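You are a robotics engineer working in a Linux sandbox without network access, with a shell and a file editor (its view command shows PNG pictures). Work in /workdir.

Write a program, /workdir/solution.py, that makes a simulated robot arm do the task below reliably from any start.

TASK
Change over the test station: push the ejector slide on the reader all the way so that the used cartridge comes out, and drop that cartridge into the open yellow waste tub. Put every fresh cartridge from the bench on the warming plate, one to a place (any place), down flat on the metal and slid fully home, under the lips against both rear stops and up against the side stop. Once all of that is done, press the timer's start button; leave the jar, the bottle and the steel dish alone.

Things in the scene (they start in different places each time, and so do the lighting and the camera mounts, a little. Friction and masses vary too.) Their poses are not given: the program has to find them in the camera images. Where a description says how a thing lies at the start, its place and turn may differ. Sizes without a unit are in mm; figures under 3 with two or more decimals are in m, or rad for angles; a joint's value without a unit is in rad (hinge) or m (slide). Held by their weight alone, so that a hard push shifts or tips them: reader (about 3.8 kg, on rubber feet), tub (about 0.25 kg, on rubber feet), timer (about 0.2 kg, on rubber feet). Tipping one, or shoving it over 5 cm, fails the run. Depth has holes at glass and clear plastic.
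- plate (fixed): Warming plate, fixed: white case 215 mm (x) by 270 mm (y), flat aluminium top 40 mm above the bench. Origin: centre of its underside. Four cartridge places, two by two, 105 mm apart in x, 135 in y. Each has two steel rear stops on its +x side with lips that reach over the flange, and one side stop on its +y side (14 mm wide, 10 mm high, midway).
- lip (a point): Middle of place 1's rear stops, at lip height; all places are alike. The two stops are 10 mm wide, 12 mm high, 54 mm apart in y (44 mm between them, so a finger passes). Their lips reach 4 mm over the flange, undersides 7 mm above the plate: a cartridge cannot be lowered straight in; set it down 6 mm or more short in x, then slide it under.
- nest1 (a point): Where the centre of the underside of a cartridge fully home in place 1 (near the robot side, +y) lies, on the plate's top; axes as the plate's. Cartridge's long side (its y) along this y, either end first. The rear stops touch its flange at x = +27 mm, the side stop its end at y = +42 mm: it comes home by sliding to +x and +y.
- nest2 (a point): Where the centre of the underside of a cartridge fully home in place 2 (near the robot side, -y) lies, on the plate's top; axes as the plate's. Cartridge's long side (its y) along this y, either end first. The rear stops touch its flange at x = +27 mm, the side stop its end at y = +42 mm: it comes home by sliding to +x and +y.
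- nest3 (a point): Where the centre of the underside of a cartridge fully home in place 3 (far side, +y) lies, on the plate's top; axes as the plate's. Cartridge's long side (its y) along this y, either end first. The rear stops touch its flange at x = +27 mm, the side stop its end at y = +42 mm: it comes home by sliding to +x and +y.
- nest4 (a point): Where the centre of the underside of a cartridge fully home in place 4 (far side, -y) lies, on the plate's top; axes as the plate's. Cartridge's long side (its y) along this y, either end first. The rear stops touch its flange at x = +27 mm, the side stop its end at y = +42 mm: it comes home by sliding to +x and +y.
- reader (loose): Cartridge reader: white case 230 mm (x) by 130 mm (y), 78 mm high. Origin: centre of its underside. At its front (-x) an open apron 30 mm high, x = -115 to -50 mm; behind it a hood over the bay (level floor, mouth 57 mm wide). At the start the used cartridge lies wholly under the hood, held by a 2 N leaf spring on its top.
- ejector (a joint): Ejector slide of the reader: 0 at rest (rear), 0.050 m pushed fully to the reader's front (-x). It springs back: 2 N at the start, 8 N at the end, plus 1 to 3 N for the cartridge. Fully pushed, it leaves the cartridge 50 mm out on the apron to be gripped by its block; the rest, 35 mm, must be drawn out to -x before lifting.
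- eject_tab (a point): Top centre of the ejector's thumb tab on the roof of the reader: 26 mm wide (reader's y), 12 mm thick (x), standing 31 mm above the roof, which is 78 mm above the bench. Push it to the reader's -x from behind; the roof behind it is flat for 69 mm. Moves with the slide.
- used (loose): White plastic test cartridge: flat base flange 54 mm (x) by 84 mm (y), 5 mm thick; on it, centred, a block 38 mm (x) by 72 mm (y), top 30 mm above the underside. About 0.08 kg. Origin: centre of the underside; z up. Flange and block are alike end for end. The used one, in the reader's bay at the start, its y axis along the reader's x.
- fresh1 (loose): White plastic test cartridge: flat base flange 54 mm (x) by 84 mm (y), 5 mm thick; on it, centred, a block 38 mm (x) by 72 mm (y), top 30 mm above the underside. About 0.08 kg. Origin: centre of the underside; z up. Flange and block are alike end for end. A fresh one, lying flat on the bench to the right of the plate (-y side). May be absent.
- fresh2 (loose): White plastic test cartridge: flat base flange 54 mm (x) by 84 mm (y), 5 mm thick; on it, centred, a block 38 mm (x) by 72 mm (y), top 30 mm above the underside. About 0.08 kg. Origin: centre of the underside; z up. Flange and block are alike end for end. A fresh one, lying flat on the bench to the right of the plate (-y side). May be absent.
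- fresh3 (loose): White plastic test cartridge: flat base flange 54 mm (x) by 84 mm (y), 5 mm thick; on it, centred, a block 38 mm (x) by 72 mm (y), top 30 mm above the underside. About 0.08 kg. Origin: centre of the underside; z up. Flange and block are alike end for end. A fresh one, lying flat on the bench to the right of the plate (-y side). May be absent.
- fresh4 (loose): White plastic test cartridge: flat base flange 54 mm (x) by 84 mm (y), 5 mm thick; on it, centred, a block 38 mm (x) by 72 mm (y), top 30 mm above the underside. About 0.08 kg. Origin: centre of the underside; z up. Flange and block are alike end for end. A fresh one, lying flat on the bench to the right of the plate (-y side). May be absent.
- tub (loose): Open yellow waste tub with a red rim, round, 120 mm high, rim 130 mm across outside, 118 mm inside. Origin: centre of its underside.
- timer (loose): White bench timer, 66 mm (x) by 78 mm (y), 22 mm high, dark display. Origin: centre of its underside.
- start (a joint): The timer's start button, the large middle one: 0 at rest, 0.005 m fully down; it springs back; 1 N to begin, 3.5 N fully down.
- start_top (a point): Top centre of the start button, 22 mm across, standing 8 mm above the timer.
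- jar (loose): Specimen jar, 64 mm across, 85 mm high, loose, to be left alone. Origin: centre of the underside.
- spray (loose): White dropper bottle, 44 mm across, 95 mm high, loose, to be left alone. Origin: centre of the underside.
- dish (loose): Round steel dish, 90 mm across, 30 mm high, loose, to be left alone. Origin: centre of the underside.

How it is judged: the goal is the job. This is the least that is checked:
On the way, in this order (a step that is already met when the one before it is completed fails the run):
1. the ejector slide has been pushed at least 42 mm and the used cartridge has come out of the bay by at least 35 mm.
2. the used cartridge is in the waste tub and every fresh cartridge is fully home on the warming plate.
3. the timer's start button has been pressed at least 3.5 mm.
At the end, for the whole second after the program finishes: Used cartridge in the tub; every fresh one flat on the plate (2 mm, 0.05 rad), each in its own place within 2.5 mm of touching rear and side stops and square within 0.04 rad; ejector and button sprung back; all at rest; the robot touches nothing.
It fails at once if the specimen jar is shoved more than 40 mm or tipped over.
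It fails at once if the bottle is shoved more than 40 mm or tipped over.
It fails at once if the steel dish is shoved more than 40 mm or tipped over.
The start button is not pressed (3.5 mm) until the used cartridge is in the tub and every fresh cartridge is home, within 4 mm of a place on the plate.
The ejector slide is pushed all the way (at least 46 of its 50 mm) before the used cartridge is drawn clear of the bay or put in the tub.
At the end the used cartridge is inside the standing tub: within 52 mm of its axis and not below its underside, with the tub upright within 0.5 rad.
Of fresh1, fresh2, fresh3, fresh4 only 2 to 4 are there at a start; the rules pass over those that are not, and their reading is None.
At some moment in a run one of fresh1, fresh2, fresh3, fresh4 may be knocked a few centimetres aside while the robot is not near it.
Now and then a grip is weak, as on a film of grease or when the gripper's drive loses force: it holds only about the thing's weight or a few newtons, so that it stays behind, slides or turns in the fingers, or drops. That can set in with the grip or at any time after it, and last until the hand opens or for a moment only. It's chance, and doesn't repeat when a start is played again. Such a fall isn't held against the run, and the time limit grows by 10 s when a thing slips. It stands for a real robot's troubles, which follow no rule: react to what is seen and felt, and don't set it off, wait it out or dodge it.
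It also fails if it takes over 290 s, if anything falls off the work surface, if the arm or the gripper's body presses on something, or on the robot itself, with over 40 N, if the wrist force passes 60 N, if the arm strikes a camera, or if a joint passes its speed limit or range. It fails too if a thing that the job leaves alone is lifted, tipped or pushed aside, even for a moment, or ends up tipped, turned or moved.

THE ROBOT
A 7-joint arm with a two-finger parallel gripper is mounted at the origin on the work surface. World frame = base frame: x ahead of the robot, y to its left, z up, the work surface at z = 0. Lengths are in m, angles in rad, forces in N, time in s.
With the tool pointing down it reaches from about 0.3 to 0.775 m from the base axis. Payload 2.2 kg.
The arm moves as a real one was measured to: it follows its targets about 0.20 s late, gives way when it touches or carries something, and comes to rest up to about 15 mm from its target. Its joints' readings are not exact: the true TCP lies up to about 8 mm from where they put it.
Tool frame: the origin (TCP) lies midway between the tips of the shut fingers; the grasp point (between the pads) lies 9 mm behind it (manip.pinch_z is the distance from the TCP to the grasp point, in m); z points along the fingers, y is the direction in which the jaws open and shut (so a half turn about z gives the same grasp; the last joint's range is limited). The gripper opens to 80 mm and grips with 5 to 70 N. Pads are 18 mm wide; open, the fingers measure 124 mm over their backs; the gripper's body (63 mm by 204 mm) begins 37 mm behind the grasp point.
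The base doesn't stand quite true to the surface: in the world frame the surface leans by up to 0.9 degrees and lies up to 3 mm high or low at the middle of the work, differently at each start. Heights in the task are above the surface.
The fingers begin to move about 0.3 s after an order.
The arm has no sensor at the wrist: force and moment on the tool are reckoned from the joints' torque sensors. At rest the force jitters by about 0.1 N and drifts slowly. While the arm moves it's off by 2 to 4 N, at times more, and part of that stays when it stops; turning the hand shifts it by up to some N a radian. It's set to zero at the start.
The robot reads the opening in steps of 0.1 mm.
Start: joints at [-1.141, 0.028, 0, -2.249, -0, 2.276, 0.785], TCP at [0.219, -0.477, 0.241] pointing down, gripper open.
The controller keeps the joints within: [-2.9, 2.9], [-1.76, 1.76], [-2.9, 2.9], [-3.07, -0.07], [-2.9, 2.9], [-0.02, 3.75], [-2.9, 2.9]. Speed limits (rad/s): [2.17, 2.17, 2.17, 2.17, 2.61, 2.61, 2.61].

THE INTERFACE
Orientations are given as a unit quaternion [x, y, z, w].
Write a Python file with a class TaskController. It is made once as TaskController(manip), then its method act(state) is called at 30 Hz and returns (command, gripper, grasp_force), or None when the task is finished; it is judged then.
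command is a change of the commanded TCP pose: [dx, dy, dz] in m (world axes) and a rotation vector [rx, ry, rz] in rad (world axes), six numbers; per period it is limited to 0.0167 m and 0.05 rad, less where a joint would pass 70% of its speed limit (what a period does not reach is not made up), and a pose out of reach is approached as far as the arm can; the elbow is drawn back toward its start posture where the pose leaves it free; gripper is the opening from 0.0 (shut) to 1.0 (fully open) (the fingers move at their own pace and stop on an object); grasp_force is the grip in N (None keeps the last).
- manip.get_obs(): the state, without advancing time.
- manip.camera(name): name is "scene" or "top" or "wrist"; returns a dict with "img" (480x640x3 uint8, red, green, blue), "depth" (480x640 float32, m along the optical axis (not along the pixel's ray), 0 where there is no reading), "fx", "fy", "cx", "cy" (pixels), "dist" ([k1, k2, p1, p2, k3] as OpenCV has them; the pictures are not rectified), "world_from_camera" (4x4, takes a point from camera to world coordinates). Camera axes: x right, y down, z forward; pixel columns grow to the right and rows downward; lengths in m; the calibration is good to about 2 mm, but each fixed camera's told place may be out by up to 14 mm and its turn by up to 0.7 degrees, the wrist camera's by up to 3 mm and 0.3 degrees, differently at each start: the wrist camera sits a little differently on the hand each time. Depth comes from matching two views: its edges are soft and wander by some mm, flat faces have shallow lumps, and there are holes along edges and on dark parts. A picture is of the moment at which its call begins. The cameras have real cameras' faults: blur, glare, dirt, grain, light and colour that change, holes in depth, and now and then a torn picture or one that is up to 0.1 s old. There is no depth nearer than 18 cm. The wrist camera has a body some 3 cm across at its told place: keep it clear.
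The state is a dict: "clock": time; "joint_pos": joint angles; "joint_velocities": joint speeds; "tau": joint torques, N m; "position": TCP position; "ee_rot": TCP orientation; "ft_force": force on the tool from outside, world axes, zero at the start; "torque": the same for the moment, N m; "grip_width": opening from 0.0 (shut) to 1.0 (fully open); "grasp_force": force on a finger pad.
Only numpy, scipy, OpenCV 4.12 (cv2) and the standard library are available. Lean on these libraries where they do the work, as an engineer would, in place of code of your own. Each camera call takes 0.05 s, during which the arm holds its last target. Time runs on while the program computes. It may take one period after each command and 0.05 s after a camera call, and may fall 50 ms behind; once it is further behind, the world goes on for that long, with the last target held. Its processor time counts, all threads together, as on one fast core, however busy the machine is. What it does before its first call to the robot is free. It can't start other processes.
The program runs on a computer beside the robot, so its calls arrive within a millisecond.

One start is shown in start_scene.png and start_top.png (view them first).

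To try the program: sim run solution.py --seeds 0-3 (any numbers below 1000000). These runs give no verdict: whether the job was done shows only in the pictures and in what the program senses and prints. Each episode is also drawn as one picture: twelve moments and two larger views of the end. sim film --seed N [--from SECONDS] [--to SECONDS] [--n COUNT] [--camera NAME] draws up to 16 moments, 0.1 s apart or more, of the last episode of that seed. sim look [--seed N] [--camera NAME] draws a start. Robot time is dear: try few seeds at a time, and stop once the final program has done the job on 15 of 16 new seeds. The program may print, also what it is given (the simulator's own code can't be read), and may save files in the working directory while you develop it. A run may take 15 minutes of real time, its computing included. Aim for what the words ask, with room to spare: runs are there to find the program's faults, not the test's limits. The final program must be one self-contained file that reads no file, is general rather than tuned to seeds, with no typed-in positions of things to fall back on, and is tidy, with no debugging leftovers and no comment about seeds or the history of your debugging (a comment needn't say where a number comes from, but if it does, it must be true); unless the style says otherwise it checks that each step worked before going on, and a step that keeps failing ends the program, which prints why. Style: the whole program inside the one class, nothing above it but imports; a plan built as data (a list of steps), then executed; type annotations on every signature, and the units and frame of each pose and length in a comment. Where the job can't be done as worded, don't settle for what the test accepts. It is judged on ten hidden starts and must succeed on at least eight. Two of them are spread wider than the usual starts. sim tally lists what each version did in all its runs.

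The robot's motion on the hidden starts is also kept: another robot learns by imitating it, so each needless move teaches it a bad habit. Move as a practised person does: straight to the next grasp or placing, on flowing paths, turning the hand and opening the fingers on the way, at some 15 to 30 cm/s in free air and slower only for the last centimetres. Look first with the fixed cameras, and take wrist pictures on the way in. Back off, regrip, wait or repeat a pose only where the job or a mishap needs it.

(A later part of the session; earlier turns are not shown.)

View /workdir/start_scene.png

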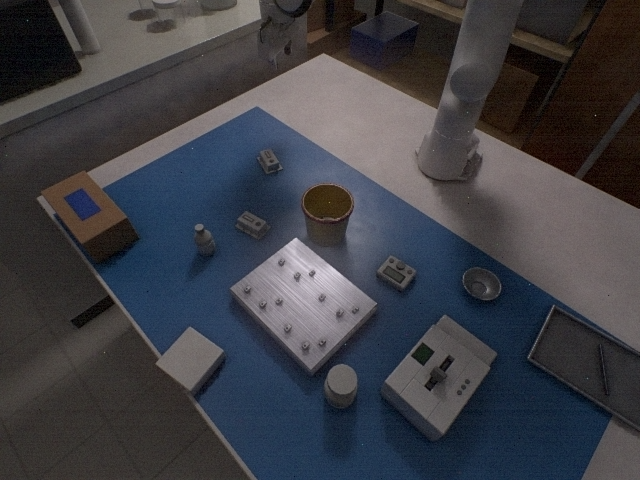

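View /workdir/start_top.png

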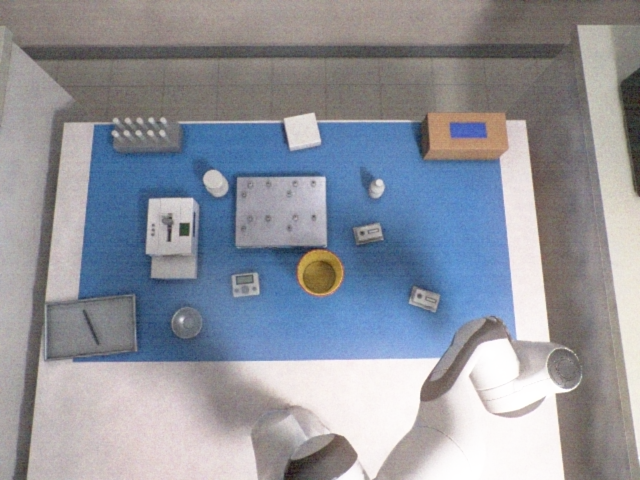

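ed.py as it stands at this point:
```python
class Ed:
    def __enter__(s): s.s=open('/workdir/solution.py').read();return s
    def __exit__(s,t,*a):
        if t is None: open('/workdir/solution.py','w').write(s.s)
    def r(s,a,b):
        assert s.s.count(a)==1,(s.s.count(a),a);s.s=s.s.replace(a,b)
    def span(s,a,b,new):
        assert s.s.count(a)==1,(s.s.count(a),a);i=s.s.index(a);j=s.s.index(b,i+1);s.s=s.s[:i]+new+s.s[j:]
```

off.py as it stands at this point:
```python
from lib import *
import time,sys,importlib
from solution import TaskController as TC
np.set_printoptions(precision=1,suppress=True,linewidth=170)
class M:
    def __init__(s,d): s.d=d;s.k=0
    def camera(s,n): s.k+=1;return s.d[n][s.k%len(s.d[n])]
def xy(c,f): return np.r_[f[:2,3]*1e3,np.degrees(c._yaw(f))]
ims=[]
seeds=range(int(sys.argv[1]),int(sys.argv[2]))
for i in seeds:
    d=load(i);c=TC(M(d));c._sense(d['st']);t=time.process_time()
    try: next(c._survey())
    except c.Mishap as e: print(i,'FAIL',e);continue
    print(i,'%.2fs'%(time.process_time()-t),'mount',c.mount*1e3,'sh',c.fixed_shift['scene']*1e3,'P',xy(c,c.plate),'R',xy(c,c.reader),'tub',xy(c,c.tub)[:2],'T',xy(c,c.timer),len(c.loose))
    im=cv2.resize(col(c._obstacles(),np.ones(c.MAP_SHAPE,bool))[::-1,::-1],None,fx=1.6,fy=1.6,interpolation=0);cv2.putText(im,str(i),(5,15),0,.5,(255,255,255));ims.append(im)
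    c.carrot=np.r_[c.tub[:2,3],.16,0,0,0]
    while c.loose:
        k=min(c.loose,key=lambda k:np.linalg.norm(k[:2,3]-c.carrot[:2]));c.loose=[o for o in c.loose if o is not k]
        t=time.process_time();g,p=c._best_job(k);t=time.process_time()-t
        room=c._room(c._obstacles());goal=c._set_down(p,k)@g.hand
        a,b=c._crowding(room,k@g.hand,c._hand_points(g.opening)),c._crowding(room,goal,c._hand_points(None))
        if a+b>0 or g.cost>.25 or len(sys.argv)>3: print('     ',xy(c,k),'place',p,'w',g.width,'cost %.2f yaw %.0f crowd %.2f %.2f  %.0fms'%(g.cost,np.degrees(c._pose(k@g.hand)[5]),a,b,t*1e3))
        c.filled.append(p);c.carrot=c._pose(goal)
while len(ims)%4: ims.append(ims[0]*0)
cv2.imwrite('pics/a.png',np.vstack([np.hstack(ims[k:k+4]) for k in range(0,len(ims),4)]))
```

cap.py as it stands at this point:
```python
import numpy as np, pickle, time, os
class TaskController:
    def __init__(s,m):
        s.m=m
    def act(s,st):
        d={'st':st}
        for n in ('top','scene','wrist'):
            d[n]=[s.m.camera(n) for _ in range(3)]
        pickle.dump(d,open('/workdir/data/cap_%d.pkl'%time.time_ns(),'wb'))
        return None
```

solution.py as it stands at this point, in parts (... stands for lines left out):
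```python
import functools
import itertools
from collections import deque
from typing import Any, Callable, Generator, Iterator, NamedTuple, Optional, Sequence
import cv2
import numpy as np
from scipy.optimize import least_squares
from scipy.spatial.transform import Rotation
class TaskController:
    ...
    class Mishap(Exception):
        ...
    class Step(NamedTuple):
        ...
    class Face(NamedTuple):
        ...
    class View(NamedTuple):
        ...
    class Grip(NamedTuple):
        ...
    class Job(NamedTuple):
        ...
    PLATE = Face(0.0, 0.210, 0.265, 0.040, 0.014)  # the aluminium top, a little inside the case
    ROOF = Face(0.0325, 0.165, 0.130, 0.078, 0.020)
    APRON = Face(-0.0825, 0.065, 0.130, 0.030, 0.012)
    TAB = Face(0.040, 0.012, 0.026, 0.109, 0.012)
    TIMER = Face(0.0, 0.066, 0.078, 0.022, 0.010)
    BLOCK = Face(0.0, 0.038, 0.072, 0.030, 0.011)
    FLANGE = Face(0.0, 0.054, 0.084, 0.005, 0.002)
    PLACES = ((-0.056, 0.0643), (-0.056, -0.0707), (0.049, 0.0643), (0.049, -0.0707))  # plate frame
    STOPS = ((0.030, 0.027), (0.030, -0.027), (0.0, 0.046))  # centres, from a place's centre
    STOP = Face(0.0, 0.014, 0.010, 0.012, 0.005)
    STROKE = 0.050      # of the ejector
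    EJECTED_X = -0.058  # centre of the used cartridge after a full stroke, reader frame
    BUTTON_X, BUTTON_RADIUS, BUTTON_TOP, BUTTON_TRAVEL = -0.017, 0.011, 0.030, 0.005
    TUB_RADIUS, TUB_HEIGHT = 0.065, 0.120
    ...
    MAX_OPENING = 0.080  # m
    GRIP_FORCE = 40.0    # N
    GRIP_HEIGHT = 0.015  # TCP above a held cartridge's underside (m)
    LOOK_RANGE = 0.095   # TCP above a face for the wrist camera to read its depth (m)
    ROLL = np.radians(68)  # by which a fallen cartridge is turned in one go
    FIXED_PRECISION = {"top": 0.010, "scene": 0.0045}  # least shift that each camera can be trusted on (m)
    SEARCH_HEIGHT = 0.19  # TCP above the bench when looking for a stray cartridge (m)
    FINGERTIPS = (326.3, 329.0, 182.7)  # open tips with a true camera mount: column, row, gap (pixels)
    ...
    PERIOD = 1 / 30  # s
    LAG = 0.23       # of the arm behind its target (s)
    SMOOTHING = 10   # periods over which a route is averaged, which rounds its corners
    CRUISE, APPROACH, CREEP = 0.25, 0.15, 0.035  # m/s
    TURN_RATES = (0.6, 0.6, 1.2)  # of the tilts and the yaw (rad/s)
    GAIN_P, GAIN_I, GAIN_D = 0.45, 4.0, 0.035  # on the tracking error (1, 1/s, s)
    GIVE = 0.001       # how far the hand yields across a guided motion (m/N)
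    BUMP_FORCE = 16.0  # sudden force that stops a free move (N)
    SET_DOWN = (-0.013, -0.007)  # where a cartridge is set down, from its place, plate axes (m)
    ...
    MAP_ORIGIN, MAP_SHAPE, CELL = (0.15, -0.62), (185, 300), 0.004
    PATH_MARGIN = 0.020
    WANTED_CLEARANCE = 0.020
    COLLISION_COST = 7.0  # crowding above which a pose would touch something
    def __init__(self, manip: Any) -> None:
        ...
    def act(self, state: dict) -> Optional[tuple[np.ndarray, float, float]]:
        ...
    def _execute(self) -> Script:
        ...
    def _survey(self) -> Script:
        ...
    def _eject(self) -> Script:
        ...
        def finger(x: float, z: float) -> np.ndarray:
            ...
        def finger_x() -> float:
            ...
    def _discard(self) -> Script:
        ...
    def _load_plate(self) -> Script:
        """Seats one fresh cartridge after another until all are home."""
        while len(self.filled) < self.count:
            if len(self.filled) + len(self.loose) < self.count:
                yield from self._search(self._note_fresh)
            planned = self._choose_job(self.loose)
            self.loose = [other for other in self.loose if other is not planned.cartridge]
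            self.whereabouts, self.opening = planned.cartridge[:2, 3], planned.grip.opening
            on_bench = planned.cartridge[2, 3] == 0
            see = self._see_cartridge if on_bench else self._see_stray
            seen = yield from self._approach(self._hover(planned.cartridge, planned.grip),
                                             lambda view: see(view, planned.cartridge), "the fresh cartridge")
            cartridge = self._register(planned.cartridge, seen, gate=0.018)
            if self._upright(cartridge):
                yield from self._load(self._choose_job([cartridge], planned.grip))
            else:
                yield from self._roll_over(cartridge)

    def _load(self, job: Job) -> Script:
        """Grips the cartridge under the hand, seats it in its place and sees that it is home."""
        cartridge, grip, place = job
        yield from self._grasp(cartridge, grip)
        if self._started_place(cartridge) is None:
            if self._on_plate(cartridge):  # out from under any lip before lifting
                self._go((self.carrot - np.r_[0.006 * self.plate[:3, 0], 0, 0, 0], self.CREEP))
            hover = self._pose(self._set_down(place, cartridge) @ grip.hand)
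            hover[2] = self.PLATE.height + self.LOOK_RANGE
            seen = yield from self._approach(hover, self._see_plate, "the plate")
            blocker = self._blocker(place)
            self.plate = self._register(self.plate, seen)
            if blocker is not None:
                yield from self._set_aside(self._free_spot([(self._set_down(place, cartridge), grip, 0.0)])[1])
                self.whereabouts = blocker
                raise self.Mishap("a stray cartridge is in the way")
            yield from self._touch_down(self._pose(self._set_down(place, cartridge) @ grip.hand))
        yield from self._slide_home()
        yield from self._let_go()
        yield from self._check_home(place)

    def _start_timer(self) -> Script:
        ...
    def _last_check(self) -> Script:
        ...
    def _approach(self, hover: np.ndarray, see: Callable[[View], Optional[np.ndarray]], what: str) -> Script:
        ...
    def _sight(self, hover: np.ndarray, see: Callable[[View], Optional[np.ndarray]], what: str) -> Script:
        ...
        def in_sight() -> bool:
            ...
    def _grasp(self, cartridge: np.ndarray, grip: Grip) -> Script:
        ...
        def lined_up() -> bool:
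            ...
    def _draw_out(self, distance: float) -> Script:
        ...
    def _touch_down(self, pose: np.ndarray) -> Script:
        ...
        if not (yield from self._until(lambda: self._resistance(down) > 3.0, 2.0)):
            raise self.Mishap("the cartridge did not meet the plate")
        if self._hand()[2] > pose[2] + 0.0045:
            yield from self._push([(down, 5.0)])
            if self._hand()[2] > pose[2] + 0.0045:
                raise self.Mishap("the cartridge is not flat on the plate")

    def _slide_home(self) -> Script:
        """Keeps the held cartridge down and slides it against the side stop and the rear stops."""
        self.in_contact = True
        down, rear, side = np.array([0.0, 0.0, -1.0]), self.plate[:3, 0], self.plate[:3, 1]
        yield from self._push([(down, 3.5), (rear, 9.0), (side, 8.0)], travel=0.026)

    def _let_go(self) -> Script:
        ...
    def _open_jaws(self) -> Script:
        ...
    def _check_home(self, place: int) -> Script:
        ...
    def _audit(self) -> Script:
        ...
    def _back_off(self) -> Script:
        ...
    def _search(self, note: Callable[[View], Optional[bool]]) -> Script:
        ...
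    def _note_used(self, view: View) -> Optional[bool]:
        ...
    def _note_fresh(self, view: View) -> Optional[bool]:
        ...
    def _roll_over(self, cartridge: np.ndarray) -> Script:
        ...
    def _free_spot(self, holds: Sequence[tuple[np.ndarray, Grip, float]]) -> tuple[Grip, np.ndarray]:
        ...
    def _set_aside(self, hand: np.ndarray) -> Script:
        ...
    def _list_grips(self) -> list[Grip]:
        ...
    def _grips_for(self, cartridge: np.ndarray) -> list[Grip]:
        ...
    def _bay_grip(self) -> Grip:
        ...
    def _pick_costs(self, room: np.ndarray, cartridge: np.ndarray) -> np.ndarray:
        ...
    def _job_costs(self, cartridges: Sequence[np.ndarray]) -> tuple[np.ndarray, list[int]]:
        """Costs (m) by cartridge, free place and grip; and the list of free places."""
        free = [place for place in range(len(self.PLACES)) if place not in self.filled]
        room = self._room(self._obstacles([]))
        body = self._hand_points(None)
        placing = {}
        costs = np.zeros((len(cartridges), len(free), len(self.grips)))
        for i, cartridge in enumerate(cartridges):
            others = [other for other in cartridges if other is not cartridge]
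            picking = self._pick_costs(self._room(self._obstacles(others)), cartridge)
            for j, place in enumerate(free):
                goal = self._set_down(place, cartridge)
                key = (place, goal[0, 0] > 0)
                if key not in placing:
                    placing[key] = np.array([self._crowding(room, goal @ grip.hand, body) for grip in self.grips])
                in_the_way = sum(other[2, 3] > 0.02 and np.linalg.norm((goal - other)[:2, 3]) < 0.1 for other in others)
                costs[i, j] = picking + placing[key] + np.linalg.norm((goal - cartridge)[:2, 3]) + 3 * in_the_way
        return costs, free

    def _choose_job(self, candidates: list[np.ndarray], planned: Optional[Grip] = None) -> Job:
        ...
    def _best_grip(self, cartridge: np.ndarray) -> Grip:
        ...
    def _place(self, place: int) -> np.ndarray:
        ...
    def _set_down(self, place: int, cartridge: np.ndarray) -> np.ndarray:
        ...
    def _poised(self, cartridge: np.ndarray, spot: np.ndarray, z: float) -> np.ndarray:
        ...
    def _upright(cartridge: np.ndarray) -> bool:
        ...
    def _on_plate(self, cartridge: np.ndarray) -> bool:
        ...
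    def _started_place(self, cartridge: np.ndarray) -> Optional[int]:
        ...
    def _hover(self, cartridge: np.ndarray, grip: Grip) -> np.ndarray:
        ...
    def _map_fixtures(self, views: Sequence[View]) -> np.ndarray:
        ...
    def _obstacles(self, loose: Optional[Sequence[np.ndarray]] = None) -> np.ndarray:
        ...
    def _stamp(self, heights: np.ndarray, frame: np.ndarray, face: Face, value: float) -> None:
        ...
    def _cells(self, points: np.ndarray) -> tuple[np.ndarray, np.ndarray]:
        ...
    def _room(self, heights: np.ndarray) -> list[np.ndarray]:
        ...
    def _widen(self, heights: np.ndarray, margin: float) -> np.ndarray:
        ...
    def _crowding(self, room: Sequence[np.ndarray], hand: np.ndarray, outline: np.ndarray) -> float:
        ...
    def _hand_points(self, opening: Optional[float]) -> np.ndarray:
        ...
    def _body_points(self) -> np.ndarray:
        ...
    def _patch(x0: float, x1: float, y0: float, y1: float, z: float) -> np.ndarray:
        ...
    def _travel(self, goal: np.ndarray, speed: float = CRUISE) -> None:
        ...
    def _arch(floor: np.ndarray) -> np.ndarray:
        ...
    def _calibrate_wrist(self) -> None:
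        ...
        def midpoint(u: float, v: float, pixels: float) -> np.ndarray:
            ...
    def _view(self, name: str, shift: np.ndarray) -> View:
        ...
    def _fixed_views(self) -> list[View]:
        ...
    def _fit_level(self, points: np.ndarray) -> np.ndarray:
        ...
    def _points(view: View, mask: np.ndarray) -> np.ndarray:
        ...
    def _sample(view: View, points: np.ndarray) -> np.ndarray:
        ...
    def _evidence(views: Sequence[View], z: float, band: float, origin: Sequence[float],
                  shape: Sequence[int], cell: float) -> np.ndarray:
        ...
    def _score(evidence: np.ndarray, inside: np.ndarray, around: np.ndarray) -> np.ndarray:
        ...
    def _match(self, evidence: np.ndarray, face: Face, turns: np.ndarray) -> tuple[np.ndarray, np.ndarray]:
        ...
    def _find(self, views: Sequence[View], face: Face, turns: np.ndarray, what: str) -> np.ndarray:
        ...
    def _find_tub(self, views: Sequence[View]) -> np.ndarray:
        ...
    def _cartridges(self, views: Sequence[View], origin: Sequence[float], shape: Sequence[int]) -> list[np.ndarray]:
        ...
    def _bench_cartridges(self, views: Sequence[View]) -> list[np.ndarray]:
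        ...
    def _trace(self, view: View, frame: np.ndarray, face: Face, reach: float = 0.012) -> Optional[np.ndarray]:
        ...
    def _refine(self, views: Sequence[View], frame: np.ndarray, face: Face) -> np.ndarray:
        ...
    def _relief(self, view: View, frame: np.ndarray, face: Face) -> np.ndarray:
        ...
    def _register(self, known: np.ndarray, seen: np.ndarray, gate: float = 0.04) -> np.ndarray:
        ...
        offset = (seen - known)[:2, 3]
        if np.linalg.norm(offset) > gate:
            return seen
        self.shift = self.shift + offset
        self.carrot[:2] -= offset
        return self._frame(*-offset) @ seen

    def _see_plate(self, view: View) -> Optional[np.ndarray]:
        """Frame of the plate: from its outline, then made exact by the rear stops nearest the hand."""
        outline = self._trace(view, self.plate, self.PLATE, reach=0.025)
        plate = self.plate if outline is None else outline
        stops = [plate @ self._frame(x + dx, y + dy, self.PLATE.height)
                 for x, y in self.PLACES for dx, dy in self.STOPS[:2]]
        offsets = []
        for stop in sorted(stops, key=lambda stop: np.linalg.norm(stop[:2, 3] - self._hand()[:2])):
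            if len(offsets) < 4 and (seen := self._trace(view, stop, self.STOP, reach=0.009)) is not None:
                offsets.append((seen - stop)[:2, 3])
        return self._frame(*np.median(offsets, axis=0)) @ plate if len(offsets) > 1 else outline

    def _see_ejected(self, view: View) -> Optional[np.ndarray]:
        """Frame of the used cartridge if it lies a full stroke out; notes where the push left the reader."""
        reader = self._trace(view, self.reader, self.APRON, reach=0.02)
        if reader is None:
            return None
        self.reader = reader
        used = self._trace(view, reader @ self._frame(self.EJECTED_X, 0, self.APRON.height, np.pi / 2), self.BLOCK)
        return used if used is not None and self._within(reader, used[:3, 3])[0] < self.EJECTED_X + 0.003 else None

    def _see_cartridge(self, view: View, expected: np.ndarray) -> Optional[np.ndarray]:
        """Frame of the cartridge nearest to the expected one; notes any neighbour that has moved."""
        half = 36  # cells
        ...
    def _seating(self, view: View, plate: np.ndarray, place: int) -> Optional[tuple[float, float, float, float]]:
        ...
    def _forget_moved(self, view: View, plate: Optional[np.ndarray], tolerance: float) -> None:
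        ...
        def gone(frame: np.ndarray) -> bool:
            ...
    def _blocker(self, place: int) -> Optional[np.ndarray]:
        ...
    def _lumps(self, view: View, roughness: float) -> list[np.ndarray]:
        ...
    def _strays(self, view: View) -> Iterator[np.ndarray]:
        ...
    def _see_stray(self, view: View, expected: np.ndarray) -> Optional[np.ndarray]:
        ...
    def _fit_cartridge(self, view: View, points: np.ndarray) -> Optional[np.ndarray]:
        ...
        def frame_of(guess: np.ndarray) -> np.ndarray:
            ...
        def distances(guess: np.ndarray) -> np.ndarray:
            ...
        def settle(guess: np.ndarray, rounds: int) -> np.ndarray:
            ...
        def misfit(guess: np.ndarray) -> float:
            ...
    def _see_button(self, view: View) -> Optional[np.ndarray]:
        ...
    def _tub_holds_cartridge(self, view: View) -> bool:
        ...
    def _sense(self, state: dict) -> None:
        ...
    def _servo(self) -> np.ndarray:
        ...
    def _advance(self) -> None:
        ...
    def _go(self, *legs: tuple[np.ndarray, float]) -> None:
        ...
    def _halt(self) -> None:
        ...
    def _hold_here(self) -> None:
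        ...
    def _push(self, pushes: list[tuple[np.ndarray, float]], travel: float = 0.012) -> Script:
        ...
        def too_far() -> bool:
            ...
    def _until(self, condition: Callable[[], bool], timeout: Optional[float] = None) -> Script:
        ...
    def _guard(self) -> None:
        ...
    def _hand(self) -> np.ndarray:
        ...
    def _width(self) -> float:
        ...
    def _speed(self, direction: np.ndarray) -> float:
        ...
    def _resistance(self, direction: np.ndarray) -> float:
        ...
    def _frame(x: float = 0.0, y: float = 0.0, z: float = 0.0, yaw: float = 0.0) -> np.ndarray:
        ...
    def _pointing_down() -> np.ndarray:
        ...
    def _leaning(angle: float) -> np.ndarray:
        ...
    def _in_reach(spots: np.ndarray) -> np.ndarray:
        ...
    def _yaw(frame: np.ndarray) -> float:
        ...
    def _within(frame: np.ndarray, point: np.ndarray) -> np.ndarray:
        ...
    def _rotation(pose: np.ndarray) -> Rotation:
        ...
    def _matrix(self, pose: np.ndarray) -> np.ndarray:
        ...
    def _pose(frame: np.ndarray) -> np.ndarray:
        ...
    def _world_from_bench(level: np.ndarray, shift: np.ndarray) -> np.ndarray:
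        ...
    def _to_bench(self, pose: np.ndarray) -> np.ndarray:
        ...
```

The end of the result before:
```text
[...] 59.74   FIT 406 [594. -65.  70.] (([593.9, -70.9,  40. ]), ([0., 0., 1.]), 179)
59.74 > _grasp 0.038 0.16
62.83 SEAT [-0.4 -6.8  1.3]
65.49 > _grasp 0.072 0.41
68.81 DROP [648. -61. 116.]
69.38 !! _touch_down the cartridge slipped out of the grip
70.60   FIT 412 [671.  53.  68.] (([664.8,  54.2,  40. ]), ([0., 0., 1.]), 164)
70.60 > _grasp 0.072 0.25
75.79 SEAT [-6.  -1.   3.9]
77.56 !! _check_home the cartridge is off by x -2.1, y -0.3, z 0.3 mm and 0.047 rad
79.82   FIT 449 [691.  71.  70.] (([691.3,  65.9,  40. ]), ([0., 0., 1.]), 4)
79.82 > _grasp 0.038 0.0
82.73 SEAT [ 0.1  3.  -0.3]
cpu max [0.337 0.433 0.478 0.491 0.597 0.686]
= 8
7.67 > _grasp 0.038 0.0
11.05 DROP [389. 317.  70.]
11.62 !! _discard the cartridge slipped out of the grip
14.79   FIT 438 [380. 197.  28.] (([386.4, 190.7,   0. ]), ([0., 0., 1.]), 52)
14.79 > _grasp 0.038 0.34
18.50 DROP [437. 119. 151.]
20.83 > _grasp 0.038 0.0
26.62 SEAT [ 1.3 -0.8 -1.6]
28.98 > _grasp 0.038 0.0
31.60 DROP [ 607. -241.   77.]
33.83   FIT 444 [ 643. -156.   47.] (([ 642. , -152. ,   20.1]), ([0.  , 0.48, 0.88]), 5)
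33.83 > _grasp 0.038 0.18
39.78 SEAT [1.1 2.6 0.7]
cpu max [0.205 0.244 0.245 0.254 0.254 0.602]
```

```bash
cd /workdir; python3 - <<'E'
from ed import Ed
with Ed() as e:
    e.r("""            cartridge = self._register(planned.cartridge, seen, gate=0.018)
""","""            if not on_bench and (plate := self._see_plate(self.last_view)) is not None:
                self.plate = self._register(self.plate, plate)
                cartridge = self.plate @ np.linalg.inv(plate) @ seen
            else:
                cartridge = self._register(planned.cartridge, seen, gate=0.018)
""")
    e.r("""        if self._started_place(cartridge) is None:
            if self._on""","""        if self._started_place(cartridge) is not None:
            yield from self._square_up(self._pose(self._set_down(place, cartridge) @ grip.hand)[5])
        else:
            if self._on""")
    e.r("    def _slide_home(",'''    def _square_up(self, yaw: float) -> Script:
        """Turns the hand to `yaw` (rad) with the held cartridge on the plate, backing it off the stops a little."""
        turn = yaw - self.carrot[5]
        back = -0.04 * abs(turn) * (self.plate[:3, 0] + self.plate[:3, 1])
        self.in_contact = True
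        self._go((self.carrot + np.r_[back, 0, 0, turn], self.CREEP))
        yield from self._until(lambda: abs(self._hand()[5] - yaw) < 0.008, 1.5)

    def _slide_home(''')
    e.span("    def _see_plate(","    def _see_ejected(",'''    def _see_plate(self, view: View) -> Optional[np.ndarray]:
        """Frame of the plate: from its outline, then made exact by the rear stops nearest the hand."""
        outline = self._trace(view, self.plate, self.PLATE, reach=0.025)
        plate = self.plate if outline is None else outline
        stops = [(x + dx, y + dy) for x, y in self.PLACES for dx, dy in self.STOPS[:2]]
        hand = self._within(plate, self._hand())[:2]
        terms, offsets = [], []
        for x, y in sorted(stops, key=lambda stop: np.linalg.norm(stop - hand)):
            stop = plate @ self._frame(x, y, self.PLATE.height)
            if len(terms) < 10 and (seen := self._trace(view, stop, self.STOP, reach=0.009)) is not None:
                terms += [(1, 0, -y), (0, 1, x)]
                offsets += list(self._within(stop, seen[:3, 3])[:2])
        if len(terms) < 4:
            return outline
        terms.append((0, 0, 0.04 if outline is None else 0.2))  # how firmly the turn known so far is kept
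        x, y, turn = least_squares(lambda fit: 1000 * (terms @ fit - np.r_[offsets, 0]), np.zeros(3), loss="soft_l1").x
        return plate @ self._frame(x, y, 0, turn)

''')
    e.r("""                costs[i, j] = picking + placing[key] + np.linalg.norm((goal - cartridge)[:2, 3]) + 3 * in_the_way
""","""                stretch = max(np.linalg.norm(goal[:2, 3]) - 0.70, 0)
                costs[i, j] = (picking + placing[key] + np.linalg.norm((goal - cartridge)[:2, 3])
                               + 3 * in_the_way + 5 * stretch)
""")
E
sed -i "s/for _ in range(3)\]/for _ in range(3 if n=='wrist' else 1)]/" cap.py; sim run cap.py --seeds 100-147 | tail -1; i=16; for f in $(ls data/cap_*.pkl); do mv $f data/s$i.pkl; i=$((i+1)); done
python3 - <<'E'
s=open('/workdir/off.py').read()
s=s.replace("k=min(c.loose,key=lambda k:np.linalg.norm(k[:2,3]-c.carrot[:2]));c.loose=[o for o in c.loose if o is not k]","t=time.process_time();k,g,p=c._choose_job(c.loose);t=time.process_time()-t;c.loose=[o for o in c.loose if o is not k]").replace("        t=time.process_time();g,p=c._best_job(k);t=time.process_time()-t\n","")
s=s.replace("if a+b>0 or g.cost>.25","if a+b>.13 or g.cost>.45").replace(",len(c.loose))",",len(c.loose),'tubgap %.0f'%(1e3*abs(c._within(c.reader,c.tub[:3,3])[1])-167))").replace("'mount',c.mount*1e3,'sh',c.fixed_shift['scene']*1e3,","'m',c.mount*1e3,")
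s=s.replace("cv2.resize(col(c._obstacles(),np.ones(c.MAP_SHAPE,bool))[::-1,::-1],None,fx=1.6,fy=1.6,interpolation=0)","np.hstack([col(c._obstacles(),np.ones(c.MAP_SHAPE,bool))[::-1,::-1][:150,25:],cv2.resize(d['top'][0]['img'][120:340,130:520,::-1],(266,150))])")
open('/workdir/off.py','w').write(s)
E
OMP_NUM_THREADS=1 python3 off.py 16 64
```

View /workdir/pics/a.png

```text
48 run
16 0.47s m [ 0.3 -1.6 -0.5] P [642.2  18.   -5. ] R [507.3 342.3   2.9] tub [424. -14.] T [415.1 117.1  10.9] 3 tubgap 185
17 0.49s m [-0.3 -1.   0.2] P [632.2 -16.4   1.2] R [588.5 292.2  -6.4] tub [416. 104.] T [444.  -94.1  -1.9] 4 tubgap 39
18 0.49s m [-1.3 -0.9 -0.8] P [655.7  -3.6   4.9] R [520.5 331.7  -1.4] tub [428.   0.] T [452.3 155.5  13.5] 2 tubgap 167
19 0.48s m [ 0.7  2.2 -3.1] P [635.5  20.9  -2.9] R [571.5 351.6  -4.2] tub [438. -46.] T [452.4 145.6   0.5] 4 tubgap 239
20 0.47s m [-0.3  0.5  0.8] P [608.4 -43.5  -1. ] R [508.7 252.8  -9.9] tub [410. -30.] T [423.6 105.    1.3] 4 tubgap 129
21 0.45s m [ 1.  -1.   0.2] P [605.7  68.3  -3.7] R [491.  325.2  -5.6] tub [400. -50.] T [372.4 182.6  15.3] 2 tubgap 215
22 0.50s m [-2.7  1.1  0.2] P [654.7   1.3   0.2] R [591.4 370.   -4.1] tub [458. 150.] T [423.7 -45.5  -0.3] 4 tubgap 62
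23 0.49s m [-1.1  0.9 -1.8] P [659.7  37.6   2.2] R [589.  312.5   6.2] tub [406. 124.] T [ 447.3 -107.6  -18.4] 2 tubgap 1
24 0.52s m [ 0.5 -1.  -2.5] P [601.1  -0.4  -2. ] R [551.3 311.4   3.1] tub [404. -50.] T [406.4 109.5  12.1] 3 tubgap 186
      [ 581.1 -201.3    4.8] place 1 w 0.072 cost 0.41 yaw 5 crowd 1.92 0.12  12ms
25 0.44s m [-0.7 -0.5 -0.8] P [630.3   5.8   1.4] R [535.5 239.2   5.3] tub [420.  60.] T [440.9 -59.3   1.6] 3 tubgap 1
26 0.52s m [-0.1 -1.9 -0.1] P [629.8  57.5   0.3] R [504.7 344.2  -0.2] tub [402.  74.] T [421.7 -92.6  -4. ] 4 tubgap 104
27 0.44s m [-2.7  0.9 -0.5] P [606.1 -42.2  -1.2] R [543.6 303.4  -4.5] tub [418.  74.] T [410.4 -94.   -7.2] 2 tubgap 72
28 0.53s m [-1.6  0.7  0.2] P [622.4  30.8  -4.9] R [555.5 374.7 -10. ] tub [402. -64.] T [439.1 143.1  11.9] 2 tubgap 292
29 0.52s m [ 0.1  2.7 -2.8] P [638.7  -3.    3.3] R [555.8 294.2  -6.3] tub [446.  -8.] T [420.3 111.5  15.3] 3 tubgap 145
30 0.42s m [ 0.  -0.2 -2.5] P [613.4  26.    2. ] R [483.3 273.7  -4.3] tub [406. 110.] T [413.1 -98.6  11.6] 2 tubgap 2
31 0.55s m [-0.1  3.1  0.2] P [627.3  -3.8   1.4] R [512.1 302.  -10.3] tub [424. -26.] T [421.8 110.7 -12.8] 3 tubgap 171
32 0.51s m [ 0.   2.4 -2.5] P [638.5  52.7  -1.8] R [567.4 345.   -6.7] tub [440. 154.] T [446.5   8.3   0. ] 2 tubgap 38
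33 0.46s m [-0.7 -2.6  0.2] P [645.1  68.9  -4.9] R [543.6 331.6 -13.5] tub [454. 140.] T [411.   13.4  -2.7] 3 tubgap 40
34 0.52s m [ 1.6  3.  -1.1] P [627.5  32.3   4.7] R [482.4 358.7  -4.5] tub [408.  38.] T [390.6 195.7   8.3] 2 tubgap 159
35 0.46s m [ 1.   1.5 -1.1] P [646.6  25.5  -3.1] R [524.4 348.1   3.9] tub [406. -10.] T [421.9 133.2  10.9] 4 tubgap 182
      [ 599.6 -173.5   -5.4] place 1 w 0.072 cost 0.25 yaw 175 crowd 1.92 0.00  10ms
36 0.46s m [ 1.2  0.9 -1.8] P [657.9 -60.6   2.3] R [568.6 342.8  -6.6] tub [448. -26.] T [416.4 112.4 -11.3] 2 tubgap 213
37 0.33s m [-1.8  1.9  1.5] P [584.3  27.1   0.7] R [572.  291.9  -7.1] tub [388. -90.] T [390.3 144.6   6.4] 2 tubgap 235
38 0.30s m [-0.5  0.2 -2.8] P [601.8 -30.8  -4.4] R [544.5 361.8 -13.9] tub [392. -48.] T [417.1 106.2 -17.6] 2 tubgap 267
      [ 429.6 -177.3   18. ] place 2 w 0.038 cost 0.34 yaw -72 crowd 0.48 0.00  9ms
39 0.30s m [ 0.3 -0.2 -0.1] P [644.1  61.2  -3.3] R [541.  385.   -9.1] tub [414. 116.] T [455.  -61.6   2.6] 2 tubgap 119
40 0.34s m [-1.   1.  -0.1] P [616.1  47.7  -2.6] R [461.8 364.3   3.5] tub [396. -24.] T [393.7 122.8   0.7] 4 tubgap 217
41 0.38s m [-0.4 -1.  -2.5] P [682.4  45.6   2.7] R [534.5 290.1  -3. ] tub [474. -50.] T [483.3 120.4 -15.6] 4 tubgap 176
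42 0.34s m [ 0.7  0.3 -2.5] P [652.8  10.3   5.4] R [531.4 387.6   2.3] tub [406. -80.] T [435.6  51.2 -15.9] 2 tubgap 295
43 0.38s m [ 1.2  0.1 -0.5] P [602.6  28.1   5.8] R [577.3 306.1   3.9] tub [412. -78.] T [413.4  72.5  -7.6] 3 tubgap 205
44 0.42s m [ 1.4 -0.1 -1.1] P [640.2   8.    5.4] R [501.3 300.8  -6.9] tub [452. -62.] T [435.1 124.4 -11.4] 4 tubgap 199
45 0.49s m [-1.6  2.7  0.2] P [617.8 -38.   -0.7] R [536.7 349.5   2.7] tub [430. 122.] T [427.3 -39.3  -4.2] 4 tubgap 55
46 0.44s m [-2.4 -0.8 -1.8] P [651.1 -38.4  -1.4] R [555.7 290.1  -3.7] tub [456. -90.] T [441.9  67.1   4.5] 3 tubgap 219
47 0.44s m [ 1.   1.9 -1.1] P [621.4 -37.1  -3.7] R [541.6 361.7  -1.9] tub [430. 136.] T [415.4  -9.2  -1. ] 3 tubgap 62
48 0.45s m [0.1 1.8 1.2] P [664.6 -20.    0.1] R [521.5 363.    3.8] tub [424. 168.] T [467.6  -9.4 -13. ] 3 tubgap 21
49 0.45s m [-1.1  0.5  0.8] P [660.5  71.1   4.5] R [543.2 352.2   5.2] tub [446. 126.] T [413.3 -90.2  10. ] 3 tubgap 49
50 0.47s m [ 2.1  2.3 -1.1] P [646.9  54.2   2.6] R [553.9 318.9  -0.4] tub [416.  30.] T [ 447.9 -102.9  -19.4] 4 tubgap 123
51 0.45s m [ 0.9  0.7 -3.8] P [576.8 -18.5   6.1] R [533.  362.5  -3.9] tub [388. 168.] T [395.6 -23.5   0.3] 3 tubgap 37
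52 0.46s m [-0.9  3.3 -0.8] P [613.7 -35.8   1.2] R [569.9 283.2  -7.7] tub [416. -28.] T [395.2 125.8  23.3] 2 tubgap 162
53 0.48s m [ 2.6  2.2 -1.4] P [642.2  47.6  -0.2] R [570.3 344.7 -10.2] tub [398. 168.] T [442.8 -45.8  -3. ] 4 tubgap 37
54 0.44s m [ 1.  -1.4  0.2] P [654.2 -39.1  -4.9] R [526.7 336.   -9.7] tub [468. 170.] T [464.7  -0.8  -3.5] 2 tubgap 6
55 0.44s m [3.6 1.5 0.2] P [638.6  28.4   5.2] R [575.3 284.4 -11.2] tub [428. 130.] T [425.6   0.4  17.7] 4 tubgap 13
56 0.52s m [0.7 0.7 0.2] P [642.1  42.5  -3.3] R [552.  383.8 -10.2] tub [450. 132.] T [434.2 -16.9  -4.9] 3 tubgap 99
57 0.52s m [-0.5 -1.6  0.8] P [653.8 -23.2  -4.2] R [578.4 305.7  -7.6] tub [444. -66.] T [399.  150.8  15.2] 2 tubgap 219
58 0.47s m [-0.4  0.7 -2.5] P [653.8  13.2   2.3] R [590.5 288.1 -11.8] tub [406. -76.] T [424.2 151.5  -2.3] 3 tubgap 227
59 0.45s m [-0.9 -1.5 -0.1] P [637.8  31.6   5.4] R [579.5 366.2  -9.2] tub [438. -54.] T [445.8 102.6 -16.9] 2 tubgap 270
60 0.46s m [ 0.8  1.9 -3.1] P [638.   -4.9  -3.9] R [501.  255.8   2.2] tub [434. -20.] T [413.8 113.3   1.4] 2 tubgap 106
61 0.44s m [-0.5 -1.6  0.8] P [600.6  36.9  -3.2] R [522.7 283.2   0.7] tub [412.  88.] T [395.4 -89.5  -0.2] 2 tubgap 27
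62 0.49s m [-0.3  1.3 -3.1] P [661.1   8.5   0.5] R [502.5 349.   -0.7] tub [456. -56.] T [413.8  73.4 -13.1] 2 tubgap 239
63 0.48s m [-2.6 -1.  -1.1] P [600.1  32.4  -0.7] R [541.2 296.2   1.2] tub [404. -90.] T [417.1  96.5 -12.6] 2 tubgap 216
```

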